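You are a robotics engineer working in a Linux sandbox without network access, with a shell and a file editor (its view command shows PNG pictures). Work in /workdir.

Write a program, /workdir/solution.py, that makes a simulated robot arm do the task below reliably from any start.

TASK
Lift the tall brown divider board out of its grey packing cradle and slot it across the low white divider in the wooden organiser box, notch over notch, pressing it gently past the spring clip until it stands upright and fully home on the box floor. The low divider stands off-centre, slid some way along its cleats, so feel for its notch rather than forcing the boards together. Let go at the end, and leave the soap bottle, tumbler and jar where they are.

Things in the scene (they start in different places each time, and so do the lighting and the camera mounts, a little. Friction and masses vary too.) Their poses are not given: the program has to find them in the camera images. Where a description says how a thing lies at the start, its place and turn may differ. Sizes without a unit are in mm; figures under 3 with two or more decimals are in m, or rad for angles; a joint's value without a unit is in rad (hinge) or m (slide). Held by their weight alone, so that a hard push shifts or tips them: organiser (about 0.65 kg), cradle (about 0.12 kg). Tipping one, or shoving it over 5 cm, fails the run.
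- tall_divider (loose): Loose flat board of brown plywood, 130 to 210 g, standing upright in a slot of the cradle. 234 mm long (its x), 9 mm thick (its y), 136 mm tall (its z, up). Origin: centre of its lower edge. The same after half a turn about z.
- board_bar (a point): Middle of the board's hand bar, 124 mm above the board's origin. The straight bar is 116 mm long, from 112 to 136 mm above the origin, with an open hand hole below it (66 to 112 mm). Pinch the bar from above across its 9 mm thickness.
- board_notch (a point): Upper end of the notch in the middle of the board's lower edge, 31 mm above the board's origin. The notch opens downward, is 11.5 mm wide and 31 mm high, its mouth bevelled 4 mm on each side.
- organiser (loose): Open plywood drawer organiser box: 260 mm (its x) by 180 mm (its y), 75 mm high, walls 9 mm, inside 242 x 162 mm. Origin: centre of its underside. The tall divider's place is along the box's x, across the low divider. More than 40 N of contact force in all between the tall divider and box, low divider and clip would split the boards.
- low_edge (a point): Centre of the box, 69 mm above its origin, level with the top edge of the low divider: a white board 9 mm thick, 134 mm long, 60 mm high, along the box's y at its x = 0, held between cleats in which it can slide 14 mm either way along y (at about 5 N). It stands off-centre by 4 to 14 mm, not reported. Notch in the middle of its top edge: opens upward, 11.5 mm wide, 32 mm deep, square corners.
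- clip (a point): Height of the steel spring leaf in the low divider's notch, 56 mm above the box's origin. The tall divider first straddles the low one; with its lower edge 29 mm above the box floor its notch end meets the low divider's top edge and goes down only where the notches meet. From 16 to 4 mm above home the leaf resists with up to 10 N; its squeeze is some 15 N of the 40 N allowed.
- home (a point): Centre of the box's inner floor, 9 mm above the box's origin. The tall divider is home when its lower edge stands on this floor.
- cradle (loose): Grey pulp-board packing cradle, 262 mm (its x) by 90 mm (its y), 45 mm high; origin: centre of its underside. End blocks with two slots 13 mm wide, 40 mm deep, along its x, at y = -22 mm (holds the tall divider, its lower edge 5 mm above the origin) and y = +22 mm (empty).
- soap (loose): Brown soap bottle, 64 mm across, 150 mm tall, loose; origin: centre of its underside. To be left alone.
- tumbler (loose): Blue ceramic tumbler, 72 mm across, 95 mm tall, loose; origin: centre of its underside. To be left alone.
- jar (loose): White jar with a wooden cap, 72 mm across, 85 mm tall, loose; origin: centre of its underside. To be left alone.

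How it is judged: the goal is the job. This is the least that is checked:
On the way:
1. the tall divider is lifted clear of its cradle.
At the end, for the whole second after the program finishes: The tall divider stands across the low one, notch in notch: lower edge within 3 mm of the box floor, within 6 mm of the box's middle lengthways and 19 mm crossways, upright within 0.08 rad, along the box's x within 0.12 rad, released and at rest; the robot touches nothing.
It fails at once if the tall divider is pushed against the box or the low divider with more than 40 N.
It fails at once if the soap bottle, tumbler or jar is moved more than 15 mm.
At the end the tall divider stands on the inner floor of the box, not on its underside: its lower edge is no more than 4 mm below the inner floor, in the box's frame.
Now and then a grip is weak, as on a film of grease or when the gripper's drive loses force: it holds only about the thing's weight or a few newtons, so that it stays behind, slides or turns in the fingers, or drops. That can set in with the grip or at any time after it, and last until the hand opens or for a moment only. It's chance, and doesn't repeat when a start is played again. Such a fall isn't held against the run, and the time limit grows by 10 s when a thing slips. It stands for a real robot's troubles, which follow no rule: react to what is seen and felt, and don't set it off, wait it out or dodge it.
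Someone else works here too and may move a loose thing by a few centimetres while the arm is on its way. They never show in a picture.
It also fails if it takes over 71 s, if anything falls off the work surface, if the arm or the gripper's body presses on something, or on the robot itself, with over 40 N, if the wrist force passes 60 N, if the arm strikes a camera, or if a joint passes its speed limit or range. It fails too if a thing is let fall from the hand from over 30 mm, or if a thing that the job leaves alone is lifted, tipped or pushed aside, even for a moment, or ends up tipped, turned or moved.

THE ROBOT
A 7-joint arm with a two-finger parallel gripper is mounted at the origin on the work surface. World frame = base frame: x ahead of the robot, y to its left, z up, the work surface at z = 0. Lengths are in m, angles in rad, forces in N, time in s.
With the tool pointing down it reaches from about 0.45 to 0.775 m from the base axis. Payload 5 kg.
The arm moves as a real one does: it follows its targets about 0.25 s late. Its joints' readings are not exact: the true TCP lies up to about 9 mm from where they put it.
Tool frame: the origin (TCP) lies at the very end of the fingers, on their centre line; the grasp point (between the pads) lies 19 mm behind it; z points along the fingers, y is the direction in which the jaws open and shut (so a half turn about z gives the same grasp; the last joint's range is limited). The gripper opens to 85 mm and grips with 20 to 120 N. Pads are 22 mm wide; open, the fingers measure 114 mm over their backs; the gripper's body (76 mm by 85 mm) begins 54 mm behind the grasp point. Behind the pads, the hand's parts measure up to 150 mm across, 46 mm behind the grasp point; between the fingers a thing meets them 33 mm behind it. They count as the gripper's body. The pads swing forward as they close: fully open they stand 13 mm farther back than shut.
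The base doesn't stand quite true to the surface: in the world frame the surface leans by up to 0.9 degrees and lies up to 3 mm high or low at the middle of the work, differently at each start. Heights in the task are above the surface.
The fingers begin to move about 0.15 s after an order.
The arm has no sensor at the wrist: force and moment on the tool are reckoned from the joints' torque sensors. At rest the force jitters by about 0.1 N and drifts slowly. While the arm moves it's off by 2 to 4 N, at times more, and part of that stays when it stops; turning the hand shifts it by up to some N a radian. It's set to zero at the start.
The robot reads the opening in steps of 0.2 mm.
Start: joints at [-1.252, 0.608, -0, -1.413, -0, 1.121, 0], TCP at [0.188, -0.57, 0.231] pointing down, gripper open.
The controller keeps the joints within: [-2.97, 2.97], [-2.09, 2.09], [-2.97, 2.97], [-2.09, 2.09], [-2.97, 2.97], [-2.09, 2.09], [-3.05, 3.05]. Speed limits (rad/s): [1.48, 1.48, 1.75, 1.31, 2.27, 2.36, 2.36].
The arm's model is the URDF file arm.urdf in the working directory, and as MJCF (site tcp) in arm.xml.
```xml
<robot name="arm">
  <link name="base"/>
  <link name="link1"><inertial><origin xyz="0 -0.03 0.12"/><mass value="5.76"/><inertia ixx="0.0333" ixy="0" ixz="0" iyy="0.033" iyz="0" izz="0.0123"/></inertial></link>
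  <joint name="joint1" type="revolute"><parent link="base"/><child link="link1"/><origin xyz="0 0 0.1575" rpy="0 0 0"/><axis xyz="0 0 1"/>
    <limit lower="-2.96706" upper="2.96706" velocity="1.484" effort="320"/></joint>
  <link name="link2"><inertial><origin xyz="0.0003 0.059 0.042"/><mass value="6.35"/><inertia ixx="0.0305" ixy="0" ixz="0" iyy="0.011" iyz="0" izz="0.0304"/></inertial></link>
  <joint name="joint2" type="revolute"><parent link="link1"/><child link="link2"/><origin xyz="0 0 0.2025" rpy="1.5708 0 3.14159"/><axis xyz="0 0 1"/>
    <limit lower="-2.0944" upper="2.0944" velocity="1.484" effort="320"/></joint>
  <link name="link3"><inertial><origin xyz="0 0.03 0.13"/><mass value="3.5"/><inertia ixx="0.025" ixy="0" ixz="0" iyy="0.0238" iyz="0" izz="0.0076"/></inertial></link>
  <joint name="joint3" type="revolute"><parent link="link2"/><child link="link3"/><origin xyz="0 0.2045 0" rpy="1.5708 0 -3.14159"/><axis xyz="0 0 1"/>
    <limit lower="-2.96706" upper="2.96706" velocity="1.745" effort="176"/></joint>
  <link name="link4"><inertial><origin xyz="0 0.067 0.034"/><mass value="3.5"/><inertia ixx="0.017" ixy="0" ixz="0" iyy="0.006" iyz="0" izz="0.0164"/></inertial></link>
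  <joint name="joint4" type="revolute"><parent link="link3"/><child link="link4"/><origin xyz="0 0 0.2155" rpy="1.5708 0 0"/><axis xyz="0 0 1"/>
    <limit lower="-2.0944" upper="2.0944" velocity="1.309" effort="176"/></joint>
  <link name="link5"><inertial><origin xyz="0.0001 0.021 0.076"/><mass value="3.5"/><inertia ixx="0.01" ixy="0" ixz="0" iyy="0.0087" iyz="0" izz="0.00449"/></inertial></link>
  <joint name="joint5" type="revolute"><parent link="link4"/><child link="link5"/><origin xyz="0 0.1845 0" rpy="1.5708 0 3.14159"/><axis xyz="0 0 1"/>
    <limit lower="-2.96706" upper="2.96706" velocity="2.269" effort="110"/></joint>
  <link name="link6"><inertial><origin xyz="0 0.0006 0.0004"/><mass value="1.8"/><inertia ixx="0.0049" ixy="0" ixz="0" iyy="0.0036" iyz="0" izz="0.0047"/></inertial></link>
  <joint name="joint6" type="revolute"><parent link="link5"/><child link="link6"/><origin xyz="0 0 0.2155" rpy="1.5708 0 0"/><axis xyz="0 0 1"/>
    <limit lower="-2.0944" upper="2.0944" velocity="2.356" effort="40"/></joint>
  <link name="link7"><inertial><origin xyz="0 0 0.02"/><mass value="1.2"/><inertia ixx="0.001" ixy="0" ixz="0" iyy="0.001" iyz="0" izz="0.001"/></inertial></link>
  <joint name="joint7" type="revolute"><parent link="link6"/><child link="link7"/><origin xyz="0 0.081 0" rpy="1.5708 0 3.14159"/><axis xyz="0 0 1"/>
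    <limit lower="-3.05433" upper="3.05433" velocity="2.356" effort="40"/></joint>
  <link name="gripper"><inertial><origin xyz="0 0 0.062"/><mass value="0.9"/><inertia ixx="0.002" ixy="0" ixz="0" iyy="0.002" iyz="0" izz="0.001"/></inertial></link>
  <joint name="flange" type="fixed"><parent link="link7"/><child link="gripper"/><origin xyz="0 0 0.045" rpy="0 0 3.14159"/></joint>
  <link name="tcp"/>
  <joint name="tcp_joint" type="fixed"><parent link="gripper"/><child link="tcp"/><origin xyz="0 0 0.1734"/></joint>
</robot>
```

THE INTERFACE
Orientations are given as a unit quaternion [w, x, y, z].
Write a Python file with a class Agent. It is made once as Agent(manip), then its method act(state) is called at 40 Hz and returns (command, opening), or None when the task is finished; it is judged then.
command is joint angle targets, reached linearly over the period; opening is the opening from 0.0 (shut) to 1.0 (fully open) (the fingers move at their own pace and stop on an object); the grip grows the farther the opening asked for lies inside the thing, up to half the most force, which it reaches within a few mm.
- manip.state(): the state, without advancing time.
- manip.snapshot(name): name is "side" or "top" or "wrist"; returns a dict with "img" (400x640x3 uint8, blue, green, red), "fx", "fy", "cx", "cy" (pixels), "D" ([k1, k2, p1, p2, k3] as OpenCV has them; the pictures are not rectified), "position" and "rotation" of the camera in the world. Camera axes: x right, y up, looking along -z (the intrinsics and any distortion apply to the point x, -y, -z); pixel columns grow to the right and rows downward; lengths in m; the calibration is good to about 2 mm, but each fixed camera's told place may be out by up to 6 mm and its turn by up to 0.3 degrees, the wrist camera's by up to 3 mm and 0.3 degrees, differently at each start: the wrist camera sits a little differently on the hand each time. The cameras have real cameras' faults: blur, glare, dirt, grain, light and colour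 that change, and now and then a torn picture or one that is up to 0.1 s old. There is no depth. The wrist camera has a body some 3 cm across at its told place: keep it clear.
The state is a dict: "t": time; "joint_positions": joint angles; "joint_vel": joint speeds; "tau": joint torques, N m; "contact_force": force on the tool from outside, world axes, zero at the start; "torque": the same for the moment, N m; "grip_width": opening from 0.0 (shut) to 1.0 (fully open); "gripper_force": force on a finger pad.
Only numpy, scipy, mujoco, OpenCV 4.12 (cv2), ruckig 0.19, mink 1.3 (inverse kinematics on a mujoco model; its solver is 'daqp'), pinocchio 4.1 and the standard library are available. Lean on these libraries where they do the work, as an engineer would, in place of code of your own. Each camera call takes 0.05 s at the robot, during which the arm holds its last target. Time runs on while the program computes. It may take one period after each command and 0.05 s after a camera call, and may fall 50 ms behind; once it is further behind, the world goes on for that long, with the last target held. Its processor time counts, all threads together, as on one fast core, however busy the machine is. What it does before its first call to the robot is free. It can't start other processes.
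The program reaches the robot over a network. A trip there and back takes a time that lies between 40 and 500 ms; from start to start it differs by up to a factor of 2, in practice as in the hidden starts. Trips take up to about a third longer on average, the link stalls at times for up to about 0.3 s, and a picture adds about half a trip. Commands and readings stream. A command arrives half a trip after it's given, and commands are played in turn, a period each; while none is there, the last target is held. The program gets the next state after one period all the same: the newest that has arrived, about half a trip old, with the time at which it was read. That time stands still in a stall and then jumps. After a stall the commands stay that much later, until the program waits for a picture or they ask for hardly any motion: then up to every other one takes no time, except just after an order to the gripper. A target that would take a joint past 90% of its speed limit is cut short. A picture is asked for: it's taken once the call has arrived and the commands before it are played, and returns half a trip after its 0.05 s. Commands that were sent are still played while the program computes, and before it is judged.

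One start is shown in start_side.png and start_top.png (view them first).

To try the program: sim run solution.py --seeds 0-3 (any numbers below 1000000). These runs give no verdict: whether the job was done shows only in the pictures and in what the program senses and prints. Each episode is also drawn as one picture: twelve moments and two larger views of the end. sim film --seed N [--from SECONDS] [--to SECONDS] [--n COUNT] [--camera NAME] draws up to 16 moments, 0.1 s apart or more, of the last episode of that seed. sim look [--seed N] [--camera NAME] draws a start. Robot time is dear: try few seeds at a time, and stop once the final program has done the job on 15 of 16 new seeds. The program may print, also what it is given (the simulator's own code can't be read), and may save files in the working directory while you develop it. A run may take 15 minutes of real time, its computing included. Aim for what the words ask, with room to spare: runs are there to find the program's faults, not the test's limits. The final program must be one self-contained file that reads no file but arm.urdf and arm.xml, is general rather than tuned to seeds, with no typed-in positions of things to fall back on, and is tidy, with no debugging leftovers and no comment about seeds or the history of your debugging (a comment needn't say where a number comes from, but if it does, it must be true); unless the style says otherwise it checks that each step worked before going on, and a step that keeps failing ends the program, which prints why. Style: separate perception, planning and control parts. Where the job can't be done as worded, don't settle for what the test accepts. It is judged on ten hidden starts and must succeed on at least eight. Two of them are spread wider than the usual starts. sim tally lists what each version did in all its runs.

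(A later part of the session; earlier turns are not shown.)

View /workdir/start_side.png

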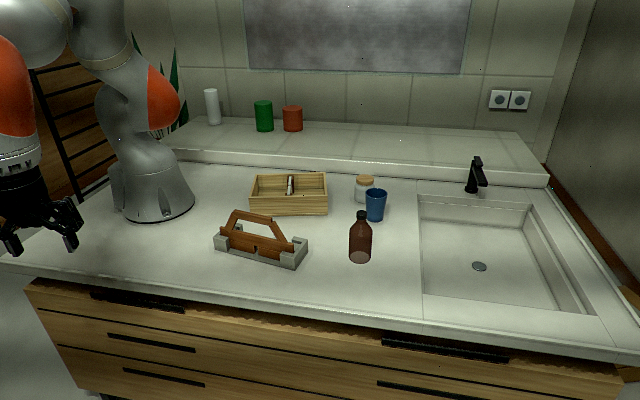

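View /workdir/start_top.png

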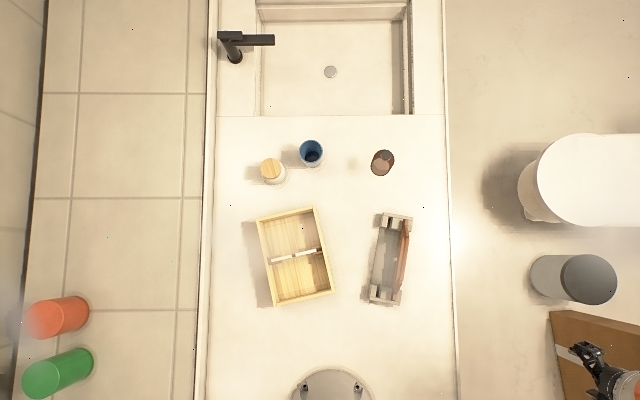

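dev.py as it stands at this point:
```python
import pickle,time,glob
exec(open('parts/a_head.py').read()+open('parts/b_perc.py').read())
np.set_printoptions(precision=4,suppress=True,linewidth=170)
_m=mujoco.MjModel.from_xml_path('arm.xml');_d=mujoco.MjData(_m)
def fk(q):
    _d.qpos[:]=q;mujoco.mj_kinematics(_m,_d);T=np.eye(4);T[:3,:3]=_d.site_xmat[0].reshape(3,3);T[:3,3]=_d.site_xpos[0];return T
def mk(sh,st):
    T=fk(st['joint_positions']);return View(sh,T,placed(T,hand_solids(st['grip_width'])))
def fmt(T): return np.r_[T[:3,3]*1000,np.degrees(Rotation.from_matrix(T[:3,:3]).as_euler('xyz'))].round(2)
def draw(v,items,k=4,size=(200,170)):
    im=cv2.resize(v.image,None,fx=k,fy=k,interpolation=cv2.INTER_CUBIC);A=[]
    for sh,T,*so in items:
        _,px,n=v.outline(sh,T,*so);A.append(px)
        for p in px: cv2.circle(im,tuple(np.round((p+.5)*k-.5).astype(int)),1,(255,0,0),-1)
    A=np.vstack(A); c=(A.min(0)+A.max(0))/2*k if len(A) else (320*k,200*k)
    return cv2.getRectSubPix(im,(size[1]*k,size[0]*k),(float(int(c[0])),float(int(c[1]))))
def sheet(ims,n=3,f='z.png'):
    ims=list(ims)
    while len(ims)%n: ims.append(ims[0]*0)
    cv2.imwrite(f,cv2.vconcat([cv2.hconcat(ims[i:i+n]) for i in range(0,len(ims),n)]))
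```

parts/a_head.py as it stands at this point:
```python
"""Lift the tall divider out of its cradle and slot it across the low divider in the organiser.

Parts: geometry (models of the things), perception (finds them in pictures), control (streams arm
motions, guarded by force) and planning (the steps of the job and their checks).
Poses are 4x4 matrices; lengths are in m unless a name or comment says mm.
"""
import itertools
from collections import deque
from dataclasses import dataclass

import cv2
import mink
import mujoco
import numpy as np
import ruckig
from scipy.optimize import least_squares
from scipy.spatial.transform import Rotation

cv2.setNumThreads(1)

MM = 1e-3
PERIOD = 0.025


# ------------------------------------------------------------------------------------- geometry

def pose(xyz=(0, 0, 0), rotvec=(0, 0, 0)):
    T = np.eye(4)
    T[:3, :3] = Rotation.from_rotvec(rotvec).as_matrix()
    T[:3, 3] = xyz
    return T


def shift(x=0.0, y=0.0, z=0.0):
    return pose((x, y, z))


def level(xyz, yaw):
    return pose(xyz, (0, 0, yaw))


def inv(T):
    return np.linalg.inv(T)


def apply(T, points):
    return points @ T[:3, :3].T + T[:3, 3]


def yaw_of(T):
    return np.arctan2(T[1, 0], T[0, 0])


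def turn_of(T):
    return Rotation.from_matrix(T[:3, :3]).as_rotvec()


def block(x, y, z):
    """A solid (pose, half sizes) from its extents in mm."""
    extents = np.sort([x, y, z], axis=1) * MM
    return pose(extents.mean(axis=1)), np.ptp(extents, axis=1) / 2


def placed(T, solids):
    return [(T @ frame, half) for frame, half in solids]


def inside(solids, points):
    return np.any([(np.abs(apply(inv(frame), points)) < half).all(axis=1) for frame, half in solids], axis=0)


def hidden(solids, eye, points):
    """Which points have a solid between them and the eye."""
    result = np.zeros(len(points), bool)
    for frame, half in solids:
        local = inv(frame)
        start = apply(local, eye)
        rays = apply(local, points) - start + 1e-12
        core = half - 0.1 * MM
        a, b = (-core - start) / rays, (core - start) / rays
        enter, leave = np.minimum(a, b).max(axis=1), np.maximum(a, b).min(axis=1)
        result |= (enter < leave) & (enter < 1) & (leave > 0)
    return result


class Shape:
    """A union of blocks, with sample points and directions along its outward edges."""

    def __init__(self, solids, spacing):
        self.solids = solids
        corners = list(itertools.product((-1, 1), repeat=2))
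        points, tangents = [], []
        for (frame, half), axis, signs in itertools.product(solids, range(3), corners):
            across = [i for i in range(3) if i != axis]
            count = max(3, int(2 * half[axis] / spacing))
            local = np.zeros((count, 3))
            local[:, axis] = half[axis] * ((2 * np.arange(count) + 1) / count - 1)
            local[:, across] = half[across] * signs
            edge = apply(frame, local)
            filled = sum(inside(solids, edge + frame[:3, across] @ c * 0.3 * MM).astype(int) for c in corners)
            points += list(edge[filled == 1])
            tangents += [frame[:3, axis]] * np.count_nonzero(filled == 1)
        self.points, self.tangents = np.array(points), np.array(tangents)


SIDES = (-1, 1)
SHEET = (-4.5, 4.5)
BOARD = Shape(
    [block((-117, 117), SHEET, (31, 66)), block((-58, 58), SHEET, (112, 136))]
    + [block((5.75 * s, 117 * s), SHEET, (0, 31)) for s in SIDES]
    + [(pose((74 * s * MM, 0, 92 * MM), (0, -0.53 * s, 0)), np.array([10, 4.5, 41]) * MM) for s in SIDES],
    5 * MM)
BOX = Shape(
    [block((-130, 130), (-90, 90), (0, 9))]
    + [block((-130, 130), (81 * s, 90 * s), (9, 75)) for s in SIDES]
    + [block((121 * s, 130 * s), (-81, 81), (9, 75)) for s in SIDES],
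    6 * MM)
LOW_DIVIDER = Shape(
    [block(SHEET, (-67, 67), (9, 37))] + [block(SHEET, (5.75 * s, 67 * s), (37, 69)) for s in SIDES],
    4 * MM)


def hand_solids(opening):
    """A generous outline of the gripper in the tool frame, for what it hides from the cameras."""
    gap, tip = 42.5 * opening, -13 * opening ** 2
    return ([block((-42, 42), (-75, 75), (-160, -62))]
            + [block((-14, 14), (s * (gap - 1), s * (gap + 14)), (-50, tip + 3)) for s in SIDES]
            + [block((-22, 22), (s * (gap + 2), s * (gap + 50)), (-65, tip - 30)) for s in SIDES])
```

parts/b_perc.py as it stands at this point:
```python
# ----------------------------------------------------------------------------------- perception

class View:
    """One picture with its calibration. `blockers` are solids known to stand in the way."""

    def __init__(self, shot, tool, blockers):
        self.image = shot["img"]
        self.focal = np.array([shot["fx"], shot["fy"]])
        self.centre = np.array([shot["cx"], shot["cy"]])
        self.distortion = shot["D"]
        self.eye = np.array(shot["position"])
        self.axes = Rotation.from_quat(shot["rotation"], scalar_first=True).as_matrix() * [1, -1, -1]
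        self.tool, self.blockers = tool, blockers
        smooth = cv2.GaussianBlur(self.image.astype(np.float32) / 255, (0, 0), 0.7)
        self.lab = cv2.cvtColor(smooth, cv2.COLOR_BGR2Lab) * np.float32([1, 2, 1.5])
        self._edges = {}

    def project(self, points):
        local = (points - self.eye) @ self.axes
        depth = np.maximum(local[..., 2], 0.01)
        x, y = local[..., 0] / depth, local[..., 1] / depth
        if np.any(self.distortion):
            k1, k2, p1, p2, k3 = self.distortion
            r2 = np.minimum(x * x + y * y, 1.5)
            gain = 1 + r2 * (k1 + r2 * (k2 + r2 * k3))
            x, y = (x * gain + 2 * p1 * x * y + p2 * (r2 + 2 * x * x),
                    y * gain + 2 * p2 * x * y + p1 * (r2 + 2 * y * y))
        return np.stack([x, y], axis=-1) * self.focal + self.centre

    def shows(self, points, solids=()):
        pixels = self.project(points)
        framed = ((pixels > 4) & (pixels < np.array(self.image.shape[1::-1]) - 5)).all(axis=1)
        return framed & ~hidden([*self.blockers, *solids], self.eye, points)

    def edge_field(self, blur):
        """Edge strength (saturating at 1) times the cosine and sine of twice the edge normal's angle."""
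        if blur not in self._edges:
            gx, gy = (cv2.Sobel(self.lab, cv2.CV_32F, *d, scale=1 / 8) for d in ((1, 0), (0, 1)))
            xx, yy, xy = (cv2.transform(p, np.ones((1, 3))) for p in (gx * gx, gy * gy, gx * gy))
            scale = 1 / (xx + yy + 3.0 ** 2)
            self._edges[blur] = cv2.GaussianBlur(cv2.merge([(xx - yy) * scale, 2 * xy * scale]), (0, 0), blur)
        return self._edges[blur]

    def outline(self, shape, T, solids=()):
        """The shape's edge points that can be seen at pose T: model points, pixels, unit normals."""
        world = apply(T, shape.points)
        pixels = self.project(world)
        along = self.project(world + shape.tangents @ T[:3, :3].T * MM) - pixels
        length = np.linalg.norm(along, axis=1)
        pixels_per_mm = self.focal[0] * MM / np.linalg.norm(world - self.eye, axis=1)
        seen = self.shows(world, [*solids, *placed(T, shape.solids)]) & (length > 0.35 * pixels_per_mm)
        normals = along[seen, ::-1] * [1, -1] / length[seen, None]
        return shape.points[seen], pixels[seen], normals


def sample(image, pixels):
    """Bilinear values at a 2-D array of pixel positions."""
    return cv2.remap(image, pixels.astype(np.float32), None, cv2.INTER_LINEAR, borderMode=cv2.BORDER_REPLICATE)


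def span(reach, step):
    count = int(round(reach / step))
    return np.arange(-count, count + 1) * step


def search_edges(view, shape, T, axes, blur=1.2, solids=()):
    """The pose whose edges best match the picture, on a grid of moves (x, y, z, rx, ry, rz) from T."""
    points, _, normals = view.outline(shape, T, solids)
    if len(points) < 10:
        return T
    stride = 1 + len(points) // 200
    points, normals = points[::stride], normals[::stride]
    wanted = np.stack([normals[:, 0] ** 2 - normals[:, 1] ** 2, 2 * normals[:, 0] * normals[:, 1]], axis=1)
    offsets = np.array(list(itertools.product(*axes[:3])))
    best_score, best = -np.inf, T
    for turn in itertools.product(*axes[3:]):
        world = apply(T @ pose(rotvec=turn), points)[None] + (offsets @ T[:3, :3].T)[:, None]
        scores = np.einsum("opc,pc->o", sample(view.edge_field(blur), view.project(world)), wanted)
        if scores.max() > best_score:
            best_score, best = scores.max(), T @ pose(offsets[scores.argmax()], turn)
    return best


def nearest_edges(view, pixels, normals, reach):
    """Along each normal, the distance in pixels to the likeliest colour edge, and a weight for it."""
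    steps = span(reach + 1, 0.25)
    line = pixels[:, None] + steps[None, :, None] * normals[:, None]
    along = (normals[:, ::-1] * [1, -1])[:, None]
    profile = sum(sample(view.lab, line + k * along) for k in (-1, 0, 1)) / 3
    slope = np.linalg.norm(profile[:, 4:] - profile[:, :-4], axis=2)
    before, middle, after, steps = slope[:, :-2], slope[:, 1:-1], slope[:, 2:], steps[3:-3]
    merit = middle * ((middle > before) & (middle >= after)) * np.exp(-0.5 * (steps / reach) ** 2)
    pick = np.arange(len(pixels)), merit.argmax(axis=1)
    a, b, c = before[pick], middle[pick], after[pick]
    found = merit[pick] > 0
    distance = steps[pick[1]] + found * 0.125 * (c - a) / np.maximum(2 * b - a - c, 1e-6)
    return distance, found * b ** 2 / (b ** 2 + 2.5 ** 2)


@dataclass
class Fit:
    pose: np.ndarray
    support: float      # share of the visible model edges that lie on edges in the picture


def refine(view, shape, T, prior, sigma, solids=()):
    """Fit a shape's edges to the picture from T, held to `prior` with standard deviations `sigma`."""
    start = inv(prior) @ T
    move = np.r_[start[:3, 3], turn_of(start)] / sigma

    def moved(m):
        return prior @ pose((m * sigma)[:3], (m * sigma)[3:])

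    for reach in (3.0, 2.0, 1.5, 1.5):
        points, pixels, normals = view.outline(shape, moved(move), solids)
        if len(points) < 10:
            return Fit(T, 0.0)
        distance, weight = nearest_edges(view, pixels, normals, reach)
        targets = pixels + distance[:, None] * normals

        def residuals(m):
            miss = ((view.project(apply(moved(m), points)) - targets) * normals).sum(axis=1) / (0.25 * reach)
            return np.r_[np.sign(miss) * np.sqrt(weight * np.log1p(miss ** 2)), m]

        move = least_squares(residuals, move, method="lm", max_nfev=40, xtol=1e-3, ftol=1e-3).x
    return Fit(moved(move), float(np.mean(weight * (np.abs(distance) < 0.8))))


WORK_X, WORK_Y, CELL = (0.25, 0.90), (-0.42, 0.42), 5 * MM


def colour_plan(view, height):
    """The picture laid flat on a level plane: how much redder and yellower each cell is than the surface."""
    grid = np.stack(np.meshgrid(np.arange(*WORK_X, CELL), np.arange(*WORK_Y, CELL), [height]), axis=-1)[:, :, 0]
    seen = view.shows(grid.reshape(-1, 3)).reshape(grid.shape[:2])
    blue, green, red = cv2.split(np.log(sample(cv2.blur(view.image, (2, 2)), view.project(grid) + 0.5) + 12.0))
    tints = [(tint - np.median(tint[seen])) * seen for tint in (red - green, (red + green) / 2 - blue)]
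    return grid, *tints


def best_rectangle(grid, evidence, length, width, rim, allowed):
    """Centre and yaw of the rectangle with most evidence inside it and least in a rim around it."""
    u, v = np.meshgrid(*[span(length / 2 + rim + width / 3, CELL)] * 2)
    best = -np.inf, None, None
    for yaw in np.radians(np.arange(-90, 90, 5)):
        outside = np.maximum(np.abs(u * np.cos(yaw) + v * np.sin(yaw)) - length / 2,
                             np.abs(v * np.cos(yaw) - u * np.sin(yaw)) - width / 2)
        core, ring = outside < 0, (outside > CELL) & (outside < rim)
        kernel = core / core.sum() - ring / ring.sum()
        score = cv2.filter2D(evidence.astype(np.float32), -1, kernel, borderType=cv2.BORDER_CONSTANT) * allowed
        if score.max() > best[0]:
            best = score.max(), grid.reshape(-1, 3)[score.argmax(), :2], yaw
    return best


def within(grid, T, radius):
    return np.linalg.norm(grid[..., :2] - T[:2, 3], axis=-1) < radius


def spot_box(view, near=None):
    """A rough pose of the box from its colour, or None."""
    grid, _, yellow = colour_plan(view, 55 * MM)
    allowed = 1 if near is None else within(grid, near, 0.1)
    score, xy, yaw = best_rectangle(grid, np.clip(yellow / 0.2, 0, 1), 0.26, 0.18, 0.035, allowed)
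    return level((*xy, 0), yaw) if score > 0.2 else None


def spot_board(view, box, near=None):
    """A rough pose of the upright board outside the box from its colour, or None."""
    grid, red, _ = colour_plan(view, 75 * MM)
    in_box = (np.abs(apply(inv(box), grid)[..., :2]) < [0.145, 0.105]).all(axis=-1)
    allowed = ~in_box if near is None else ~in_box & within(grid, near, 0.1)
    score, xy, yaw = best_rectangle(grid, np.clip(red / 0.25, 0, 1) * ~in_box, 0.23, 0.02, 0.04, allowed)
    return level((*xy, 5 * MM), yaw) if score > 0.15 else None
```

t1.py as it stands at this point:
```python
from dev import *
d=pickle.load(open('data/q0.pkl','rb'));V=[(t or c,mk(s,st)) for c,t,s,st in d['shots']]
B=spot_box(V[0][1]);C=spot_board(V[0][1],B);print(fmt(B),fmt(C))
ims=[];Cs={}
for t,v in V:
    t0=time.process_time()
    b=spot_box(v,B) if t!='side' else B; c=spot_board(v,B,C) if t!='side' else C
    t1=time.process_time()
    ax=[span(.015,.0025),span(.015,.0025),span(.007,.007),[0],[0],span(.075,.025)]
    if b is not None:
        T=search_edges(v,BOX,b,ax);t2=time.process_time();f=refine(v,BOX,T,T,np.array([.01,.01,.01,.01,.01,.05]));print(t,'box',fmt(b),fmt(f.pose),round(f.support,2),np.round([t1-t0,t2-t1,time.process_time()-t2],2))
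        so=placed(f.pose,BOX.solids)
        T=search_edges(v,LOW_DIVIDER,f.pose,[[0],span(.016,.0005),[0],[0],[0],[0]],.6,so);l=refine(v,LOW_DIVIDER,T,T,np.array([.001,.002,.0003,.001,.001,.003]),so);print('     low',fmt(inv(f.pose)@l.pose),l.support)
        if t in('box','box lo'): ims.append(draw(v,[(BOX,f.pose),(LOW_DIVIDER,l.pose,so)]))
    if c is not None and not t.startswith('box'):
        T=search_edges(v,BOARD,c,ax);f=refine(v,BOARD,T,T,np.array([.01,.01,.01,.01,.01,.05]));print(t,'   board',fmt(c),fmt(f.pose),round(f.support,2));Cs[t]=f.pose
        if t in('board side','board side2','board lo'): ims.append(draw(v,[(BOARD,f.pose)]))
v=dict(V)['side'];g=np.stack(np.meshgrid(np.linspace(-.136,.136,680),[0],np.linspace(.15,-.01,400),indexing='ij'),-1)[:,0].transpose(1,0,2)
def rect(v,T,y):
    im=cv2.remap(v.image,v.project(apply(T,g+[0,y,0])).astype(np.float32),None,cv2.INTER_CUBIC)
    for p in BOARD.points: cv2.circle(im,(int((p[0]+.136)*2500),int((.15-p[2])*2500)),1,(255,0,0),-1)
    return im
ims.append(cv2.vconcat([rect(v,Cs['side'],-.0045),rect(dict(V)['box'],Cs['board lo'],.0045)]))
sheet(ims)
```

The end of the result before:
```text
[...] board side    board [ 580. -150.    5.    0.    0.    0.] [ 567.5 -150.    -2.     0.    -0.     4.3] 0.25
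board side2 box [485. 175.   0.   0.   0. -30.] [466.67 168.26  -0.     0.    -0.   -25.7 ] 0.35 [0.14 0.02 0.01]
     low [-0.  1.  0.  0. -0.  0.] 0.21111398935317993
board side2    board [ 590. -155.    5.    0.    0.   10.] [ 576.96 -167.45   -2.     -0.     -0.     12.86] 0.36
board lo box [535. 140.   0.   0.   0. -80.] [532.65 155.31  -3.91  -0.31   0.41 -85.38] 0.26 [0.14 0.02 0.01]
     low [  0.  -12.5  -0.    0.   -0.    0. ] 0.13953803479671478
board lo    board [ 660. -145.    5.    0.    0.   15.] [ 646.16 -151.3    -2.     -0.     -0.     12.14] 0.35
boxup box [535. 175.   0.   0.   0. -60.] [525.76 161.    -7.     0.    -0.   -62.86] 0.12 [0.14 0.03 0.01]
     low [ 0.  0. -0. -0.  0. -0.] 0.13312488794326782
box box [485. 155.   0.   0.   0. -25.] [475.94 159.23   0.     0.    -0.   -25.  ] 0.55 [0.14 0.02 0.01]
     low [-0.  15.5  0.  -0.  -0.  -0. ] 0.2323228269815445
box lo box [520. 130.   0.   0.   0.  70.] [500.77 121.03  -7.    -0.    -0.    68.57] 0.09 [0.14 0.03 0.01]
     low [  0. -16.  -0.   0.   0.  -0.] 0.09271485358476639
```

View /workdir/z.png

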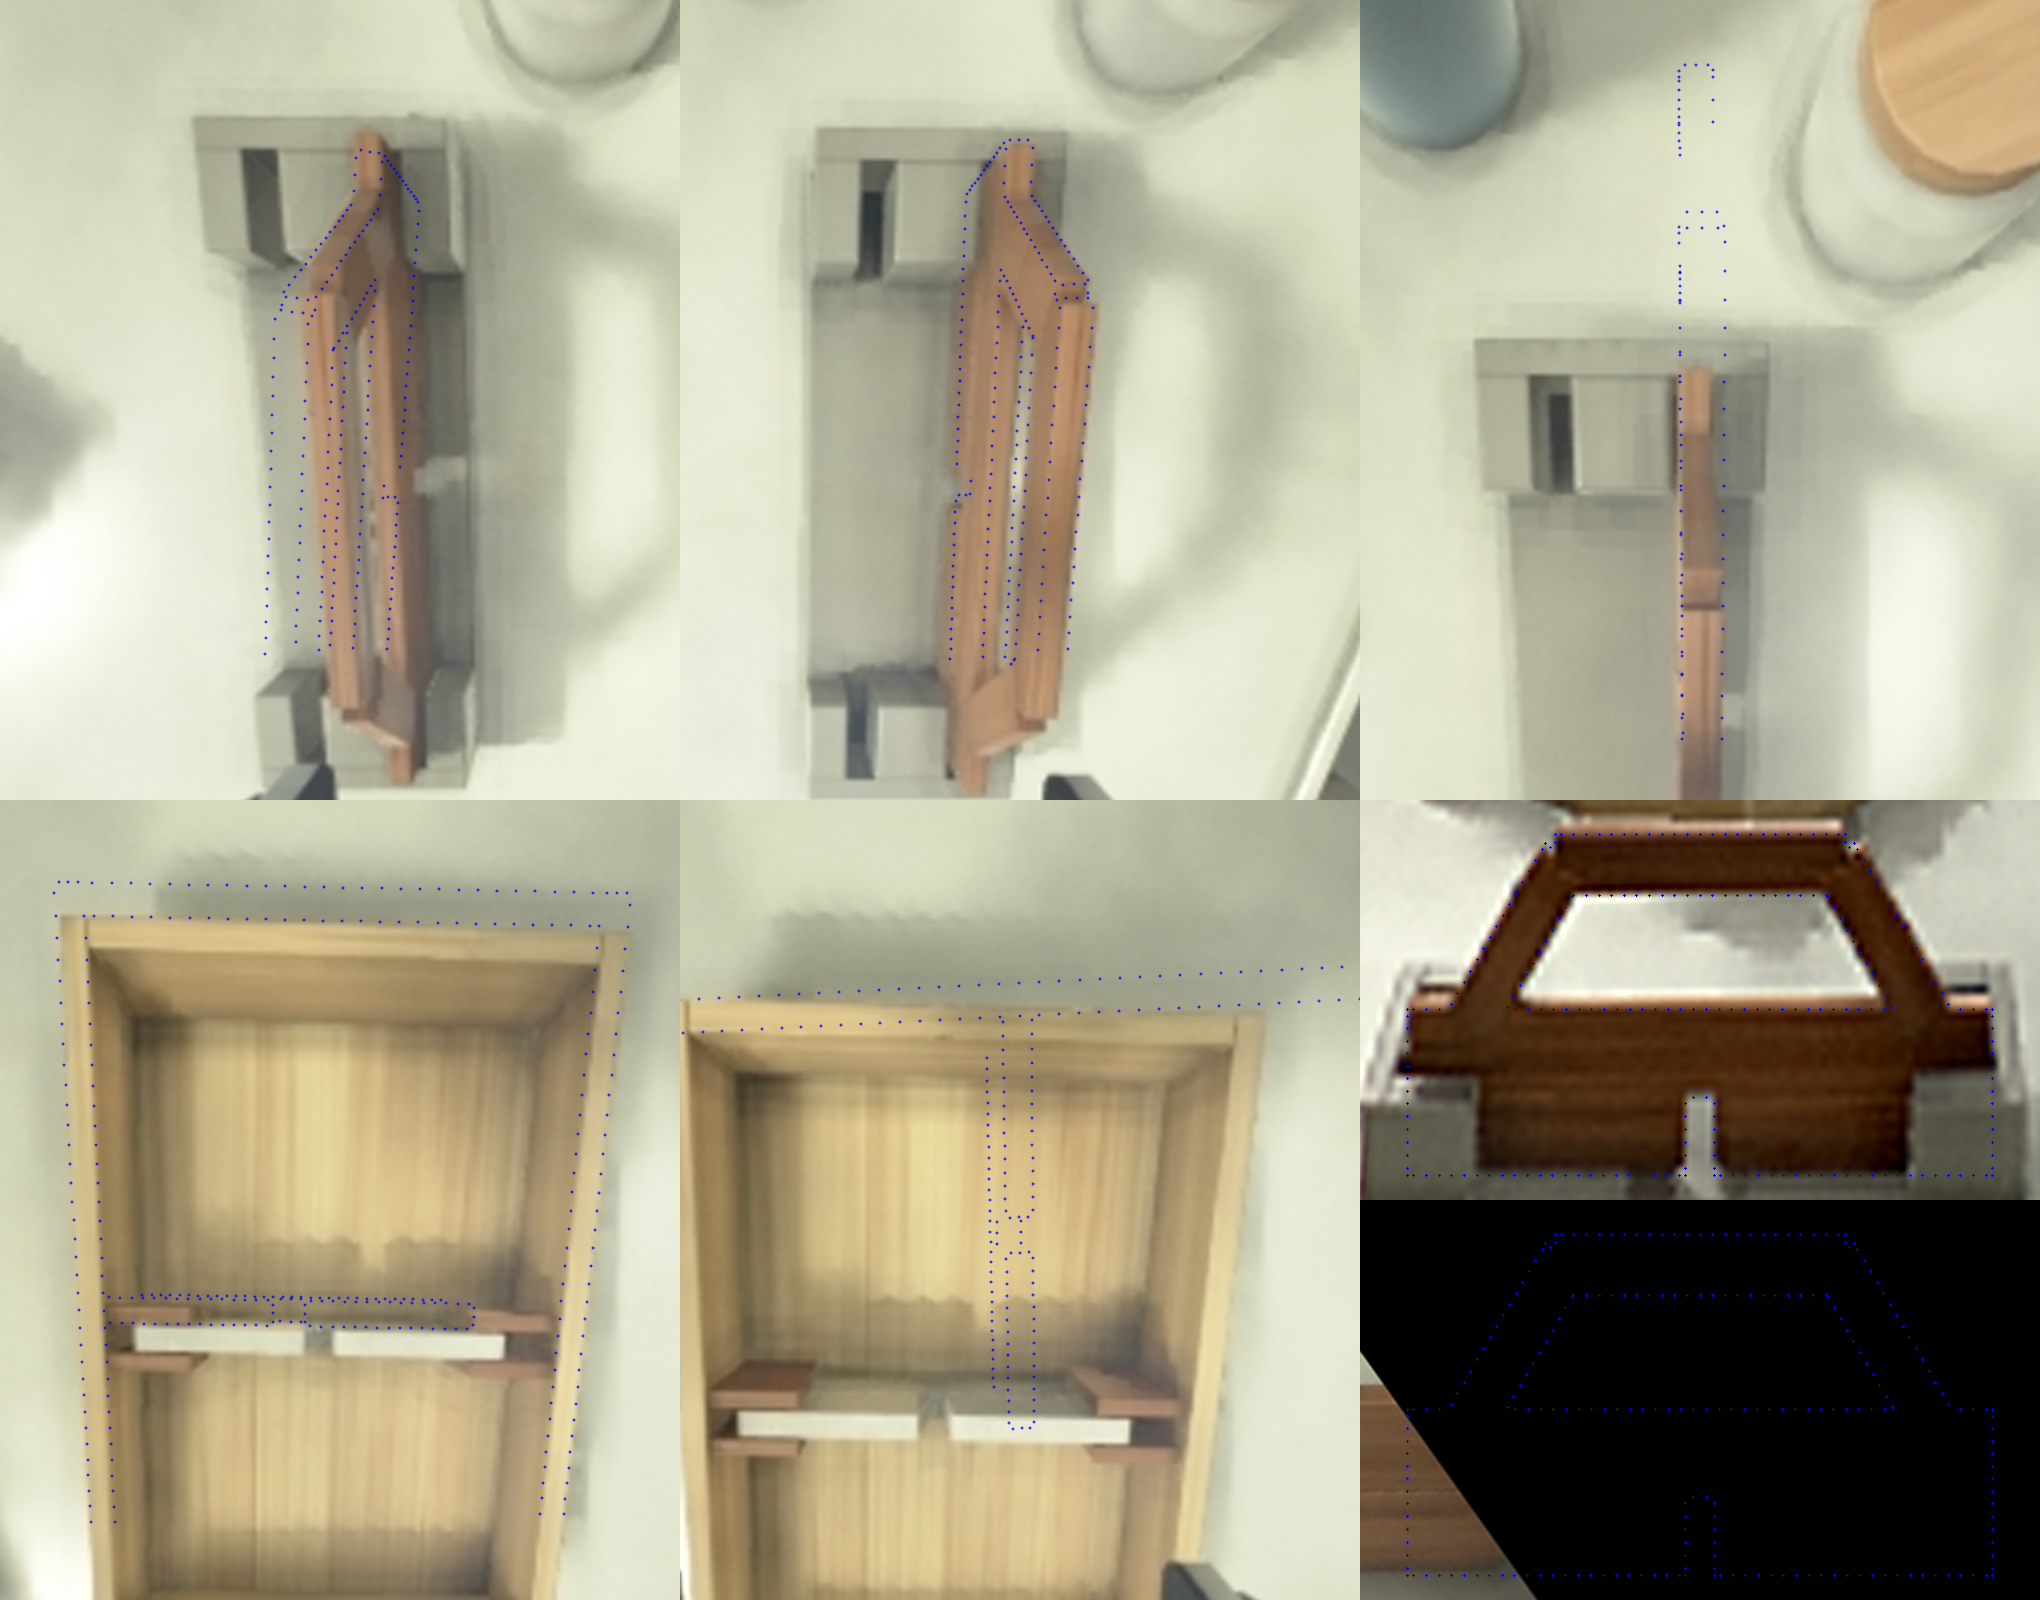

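```bash
cd /workdir; python - <<'E'
import re
a=open('parts/a_head.py').read()
a=a.replace('''LOW_DIVIDER = Shape(''','''CRADLE_SOLIDS = (
    [block((-131, 131), (-45, 45), (0, 5))]
    + [block((119 * s, 131 * s), (-45, 45), (5, 45)) for s in SIDES]
    + [block((83 * s, 119 * s), y, (5, 45)) for s in SIDES for y in ((-45, -28.5), (-15.5, 15.5), (28.5, 45))])
CRADLE_IN_BOARD = shift(0, 22 * MM, -5 * MM)
PACKED_BOARD = Shape(BOARD.solids + placed(CRADLE_IN_BOARD, CRADLE_SOLIDS), 6 * MM)
LOW_DIVIDER = Shape(''')
a=a.replace("block((-42, 42), (-75, 75), (-160, -62))","block((-30, 30), (-75, 75), (-160, -96))").replace("(-22, 22), (s * (gap + 2), s * (gap + 50)), (-65, tip - 30)","(-19, 19), (s * (gap + 2), s * (gap + 45)), (-96, tip - 35)")
open('parts/a_head.py','w').write(a)
b=open('parts/b_perc.py').read()
b=b.replace('method="lm", max_nfev=40, xtol=1e-3, ftol=1e-3','max_nfev=8, xtol=1e-3, ftol=1e-3')
i=b.index('def search_edges');j=b.index('def nearest_edges')
b=b[:i]+'''def search_edges(view, shape, T, axes, blur, solids=(), keep=1):
    """The `keep` best distinct (score, pose) on a grid of moves (x, y, z, rx, ry, rz) from T."""
    points, _, normals = view.outline(shape, T, solids)
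    if len(points) < 10:
        return [(0.0, T)]
    pick = np.unique(np.linspace(0, len(points) - 1, 160).astype(int))
    points, (nx, ny) = points[pick], normals[pick].T
    wanted = np.stack([nx * nx - ny * ny, 2 * nx * ny], axis=1)
    upright = wanted[:, 0] > 0      # edges of either direction count about equally, however few they are
    wanted /= (np.where(upright, upright.sum(), (~upright).sum())[:, None] + 20) * 2
    offsets, turns = (np.array(list(itertools.product(*a))) for a in (axes[:3], axes[3:]))
    steps = (offsets @ T[:3, :3].T)[:, None]
    scores = np.array([
        np.einsum("opc,pc->o", sample(view.edge_field(blur), view.project(apply(T @ pose(rotvec=turn), points) + steps)),
                  wanted) for turn in turns])
    found = []
    for _ in range(keep):
        turn, offset = np.unravel_index(scores.argmax(), scores.shape)
        found.append((scores[turn, offset], T @ pose(offsets[offset], turns[turn])))
        scores[:, np.linalg.norm(offsets - offsets[offset], axis=1) < 7 * MM] = -np.inf
    return found


def search_standing(view, shape, guesses, reach, swing):
    """The best pose of a thing standing on the surface, within `reach` and a turn of `swing` of any guess."""
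    coarse = [span(reach, 4 * MM), span(reach, 4 * MM), [0], [0], [0], span(swing, 0.04)]
    fine = [span(4.5 * MM, 1.5 * MM), span(4.5 * MM, 1.5 * MM), span(10 * MM, 5 * MM), [0], [0], span(0.028, 0.014)]
    rough = [T for guess in guesses for _, T in search_edges(view, shape, guess, coarse, 2.0, keep=3)]
    return max((search_edges(view, shape, T, fine, 0.8)[0] for T in rough), key=lambda found: found[0])[1]


'''+b[j:]
b=b.replace("def spot_box(view, near=None)","def spot_box(view)").replace("    allowed = 1 if near is None else within(grid, near, 0.1)\n","").replace("0.035, allowed)","0.035, 1)")
b=b.replace("def spot_board(view, box, near=None)","def spot_board(view, box)").replace("    allowed = ~in_box if near is None else ~in_box & within(grid, near, 0.1)\n","").replace("0.04, allowed)","0.04, ~in_box)")
b=re.sub(r'def within.*?\n\n\n','',b,flags=re.S)
open('parts/b_perc.py','w').write(b)
E
cat > t1.py <<'E'
from dev import *
d=pickle.load(open('data/q0.pkl','rb'));V=[(t or c,mk(s,st)) for c,t,s,st in d['shots']]
B=spot_box(V[0][1]);C=spot_board(V[0][1],B);print(fmt(B),fmt(C))
ims=[];S=np.array([.01,.01,.01,.01,.01,.05])
for t,v in V:
    t1=time.process_time()
    T=search_standing(v,BOX,[B],.052,.24);t2=time.process_time();f=refine(v,BOX,T,T,S);print(t,'box',fmt(f.pose),round(f.support,2),np.round([t2-t1,time.process_time()-t2],2))
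    so=placed(f.pose,BOX.solids)
    T=search_edges(v,LOW_DIVIDER,f.pose,[[0],span(.016,.0005),[0],[0],[0],[0]],.6,so)[0][1];l=refine(v,LOW_DIVIDER,T,T,np.array([.001,.002,.0003,.001,.001,.003]),so);print('     low',fmt(inv(f.pose)@l.pose),l.support)
    if t in('box','box lo'): ims.append(draw(v,[(BOX,f.pose),(LOW_DIVIDER,l.pose,so)]))
    if not t.startswith('box') or t=='boxup':
        T=search_standing(v,PACKED_BOARD,[C,C@level((0,0,0),np.pi)],.052,.24);f=refine(v,PACKED_BOARD,T,T,S);print(t,'   packed',fmt(f.pose),round(f.support,2))
        g=refine(v,BOARD,f.pose,f.pose,np.array([.002,.002,.001,.01,.005,.02]),placed(f.pose@CRADLE_IN_BOARD,CRADLE_SOLIDS));print('         board',fmt(g.pose),round(g.support,2))
        if t in('board side','board side2','board lo','side'): ims.append(draw(v,[(PACKED_BOARD,f.pose)]))
sheet(ims)
E
python t1.py
```

View /workdir/z.png

```text
[475. 170.   0.   0.   0. -25.] [ 580. -160.    5.    0.    0.   10.]
top box [475.03 168.88   5.     0.     0.   -25.  ] 0.7 [0.12 0.02]
     low [ 0.   6.5  0.   0.   0.  -0. ] 0.8411635160446167
top    packed [ 581.78 -155.69   15.      0.      0.     11.49] 0.46
         board [ 581.78 -155.69   15.      0.      0.     11.49] 0.29
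side box [465.18 177.34  -0.    -0.     0.   -25.  ] 0.79 [0.12 0.01]
     low [-0.  7.  0.  0.  0. -0.] 0.8199012279510498
side    packed [ 576.77 -149.97    0.     -0.      0.     11.49] 0.67
         board [ 576.77 -149.97    0.     -0.      0.     11.49] 0.77
board hi box [465.09 164.14   5.     0.     0.   -25.8 ] 0.55 [0.1  0.01]
     low [-0.  4. -0.  0.  0.  0.] 0.5699285864830017
board hi    packed [ 571.03 -164.18    5.      0.      0.     11.49] 0.6
         board [ 571.03 -164.18    5.      0.      0.     11.49] 0.51
board side box [464.46 162.78   5.     0.     0.   -25.8 ] 0.61 [0.11 0.01]
     low [ 0.   5.5  0.   0.   0.  -0. ] 0.63399738073349
board side    packed [ 572.82 -165.33    5.      0.      0.     11.49] 0.47
         board [ 572.82 -165.33    5.      0.      0.     11.49] 0.58
board side2 box [464.46 162.78   5.     0.     0.   -25.8 ] 0.55 [0.1  0.01]
     low [-0.  5.  0.  0.  0. -0.] 0.42605456709861755
board side2    packed [ 571.03 -164.18    5.      0.      0.     10.69] 0.41
         board [ 571.03 -164.18    5.      0.      0.     10.69] 0.35
board lo box [465.19 160.78   5.    -0.     0.   -25.  ] 0.66 [0.1  0.01]
     low [-0.  6.  0.  0.  0. -0.] 0.5755710601806641
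board lo    packed [ 572.82 -165.33   10.      0.      0.     11.49] 0.54
         board [ 572.82 -165.33   10.      0.      0.     11.49] 0.7
boxup box [465.82 162.14   5.     0.     0.   -25.8 ] 0.55 [0.1  0.01]
     low [-0.  5.  0.  0.  0. -0.] 0.47109347581863403
boxup    packed [ 574.28 -165.01   10.     -0.      0.     11.49] 0.63
         board [ 574.28 -165.01   10.     -0.      0.     11.49] 0.82
box box [467.36 163.08   0.     0.     0.   -25.8 ] 0.65 [0.1  0.01]
     low [ 0.   4.5  0.   0.   0.  -0. ] 0.5251302719116211
box lo box [467.36 163.08   5.     0.     0.   -25.8 ] 0.45 [0.1  0.01]
     low [ 0.   4.5  0.   0.   0.  -0. ] 0.7179303765296936
```

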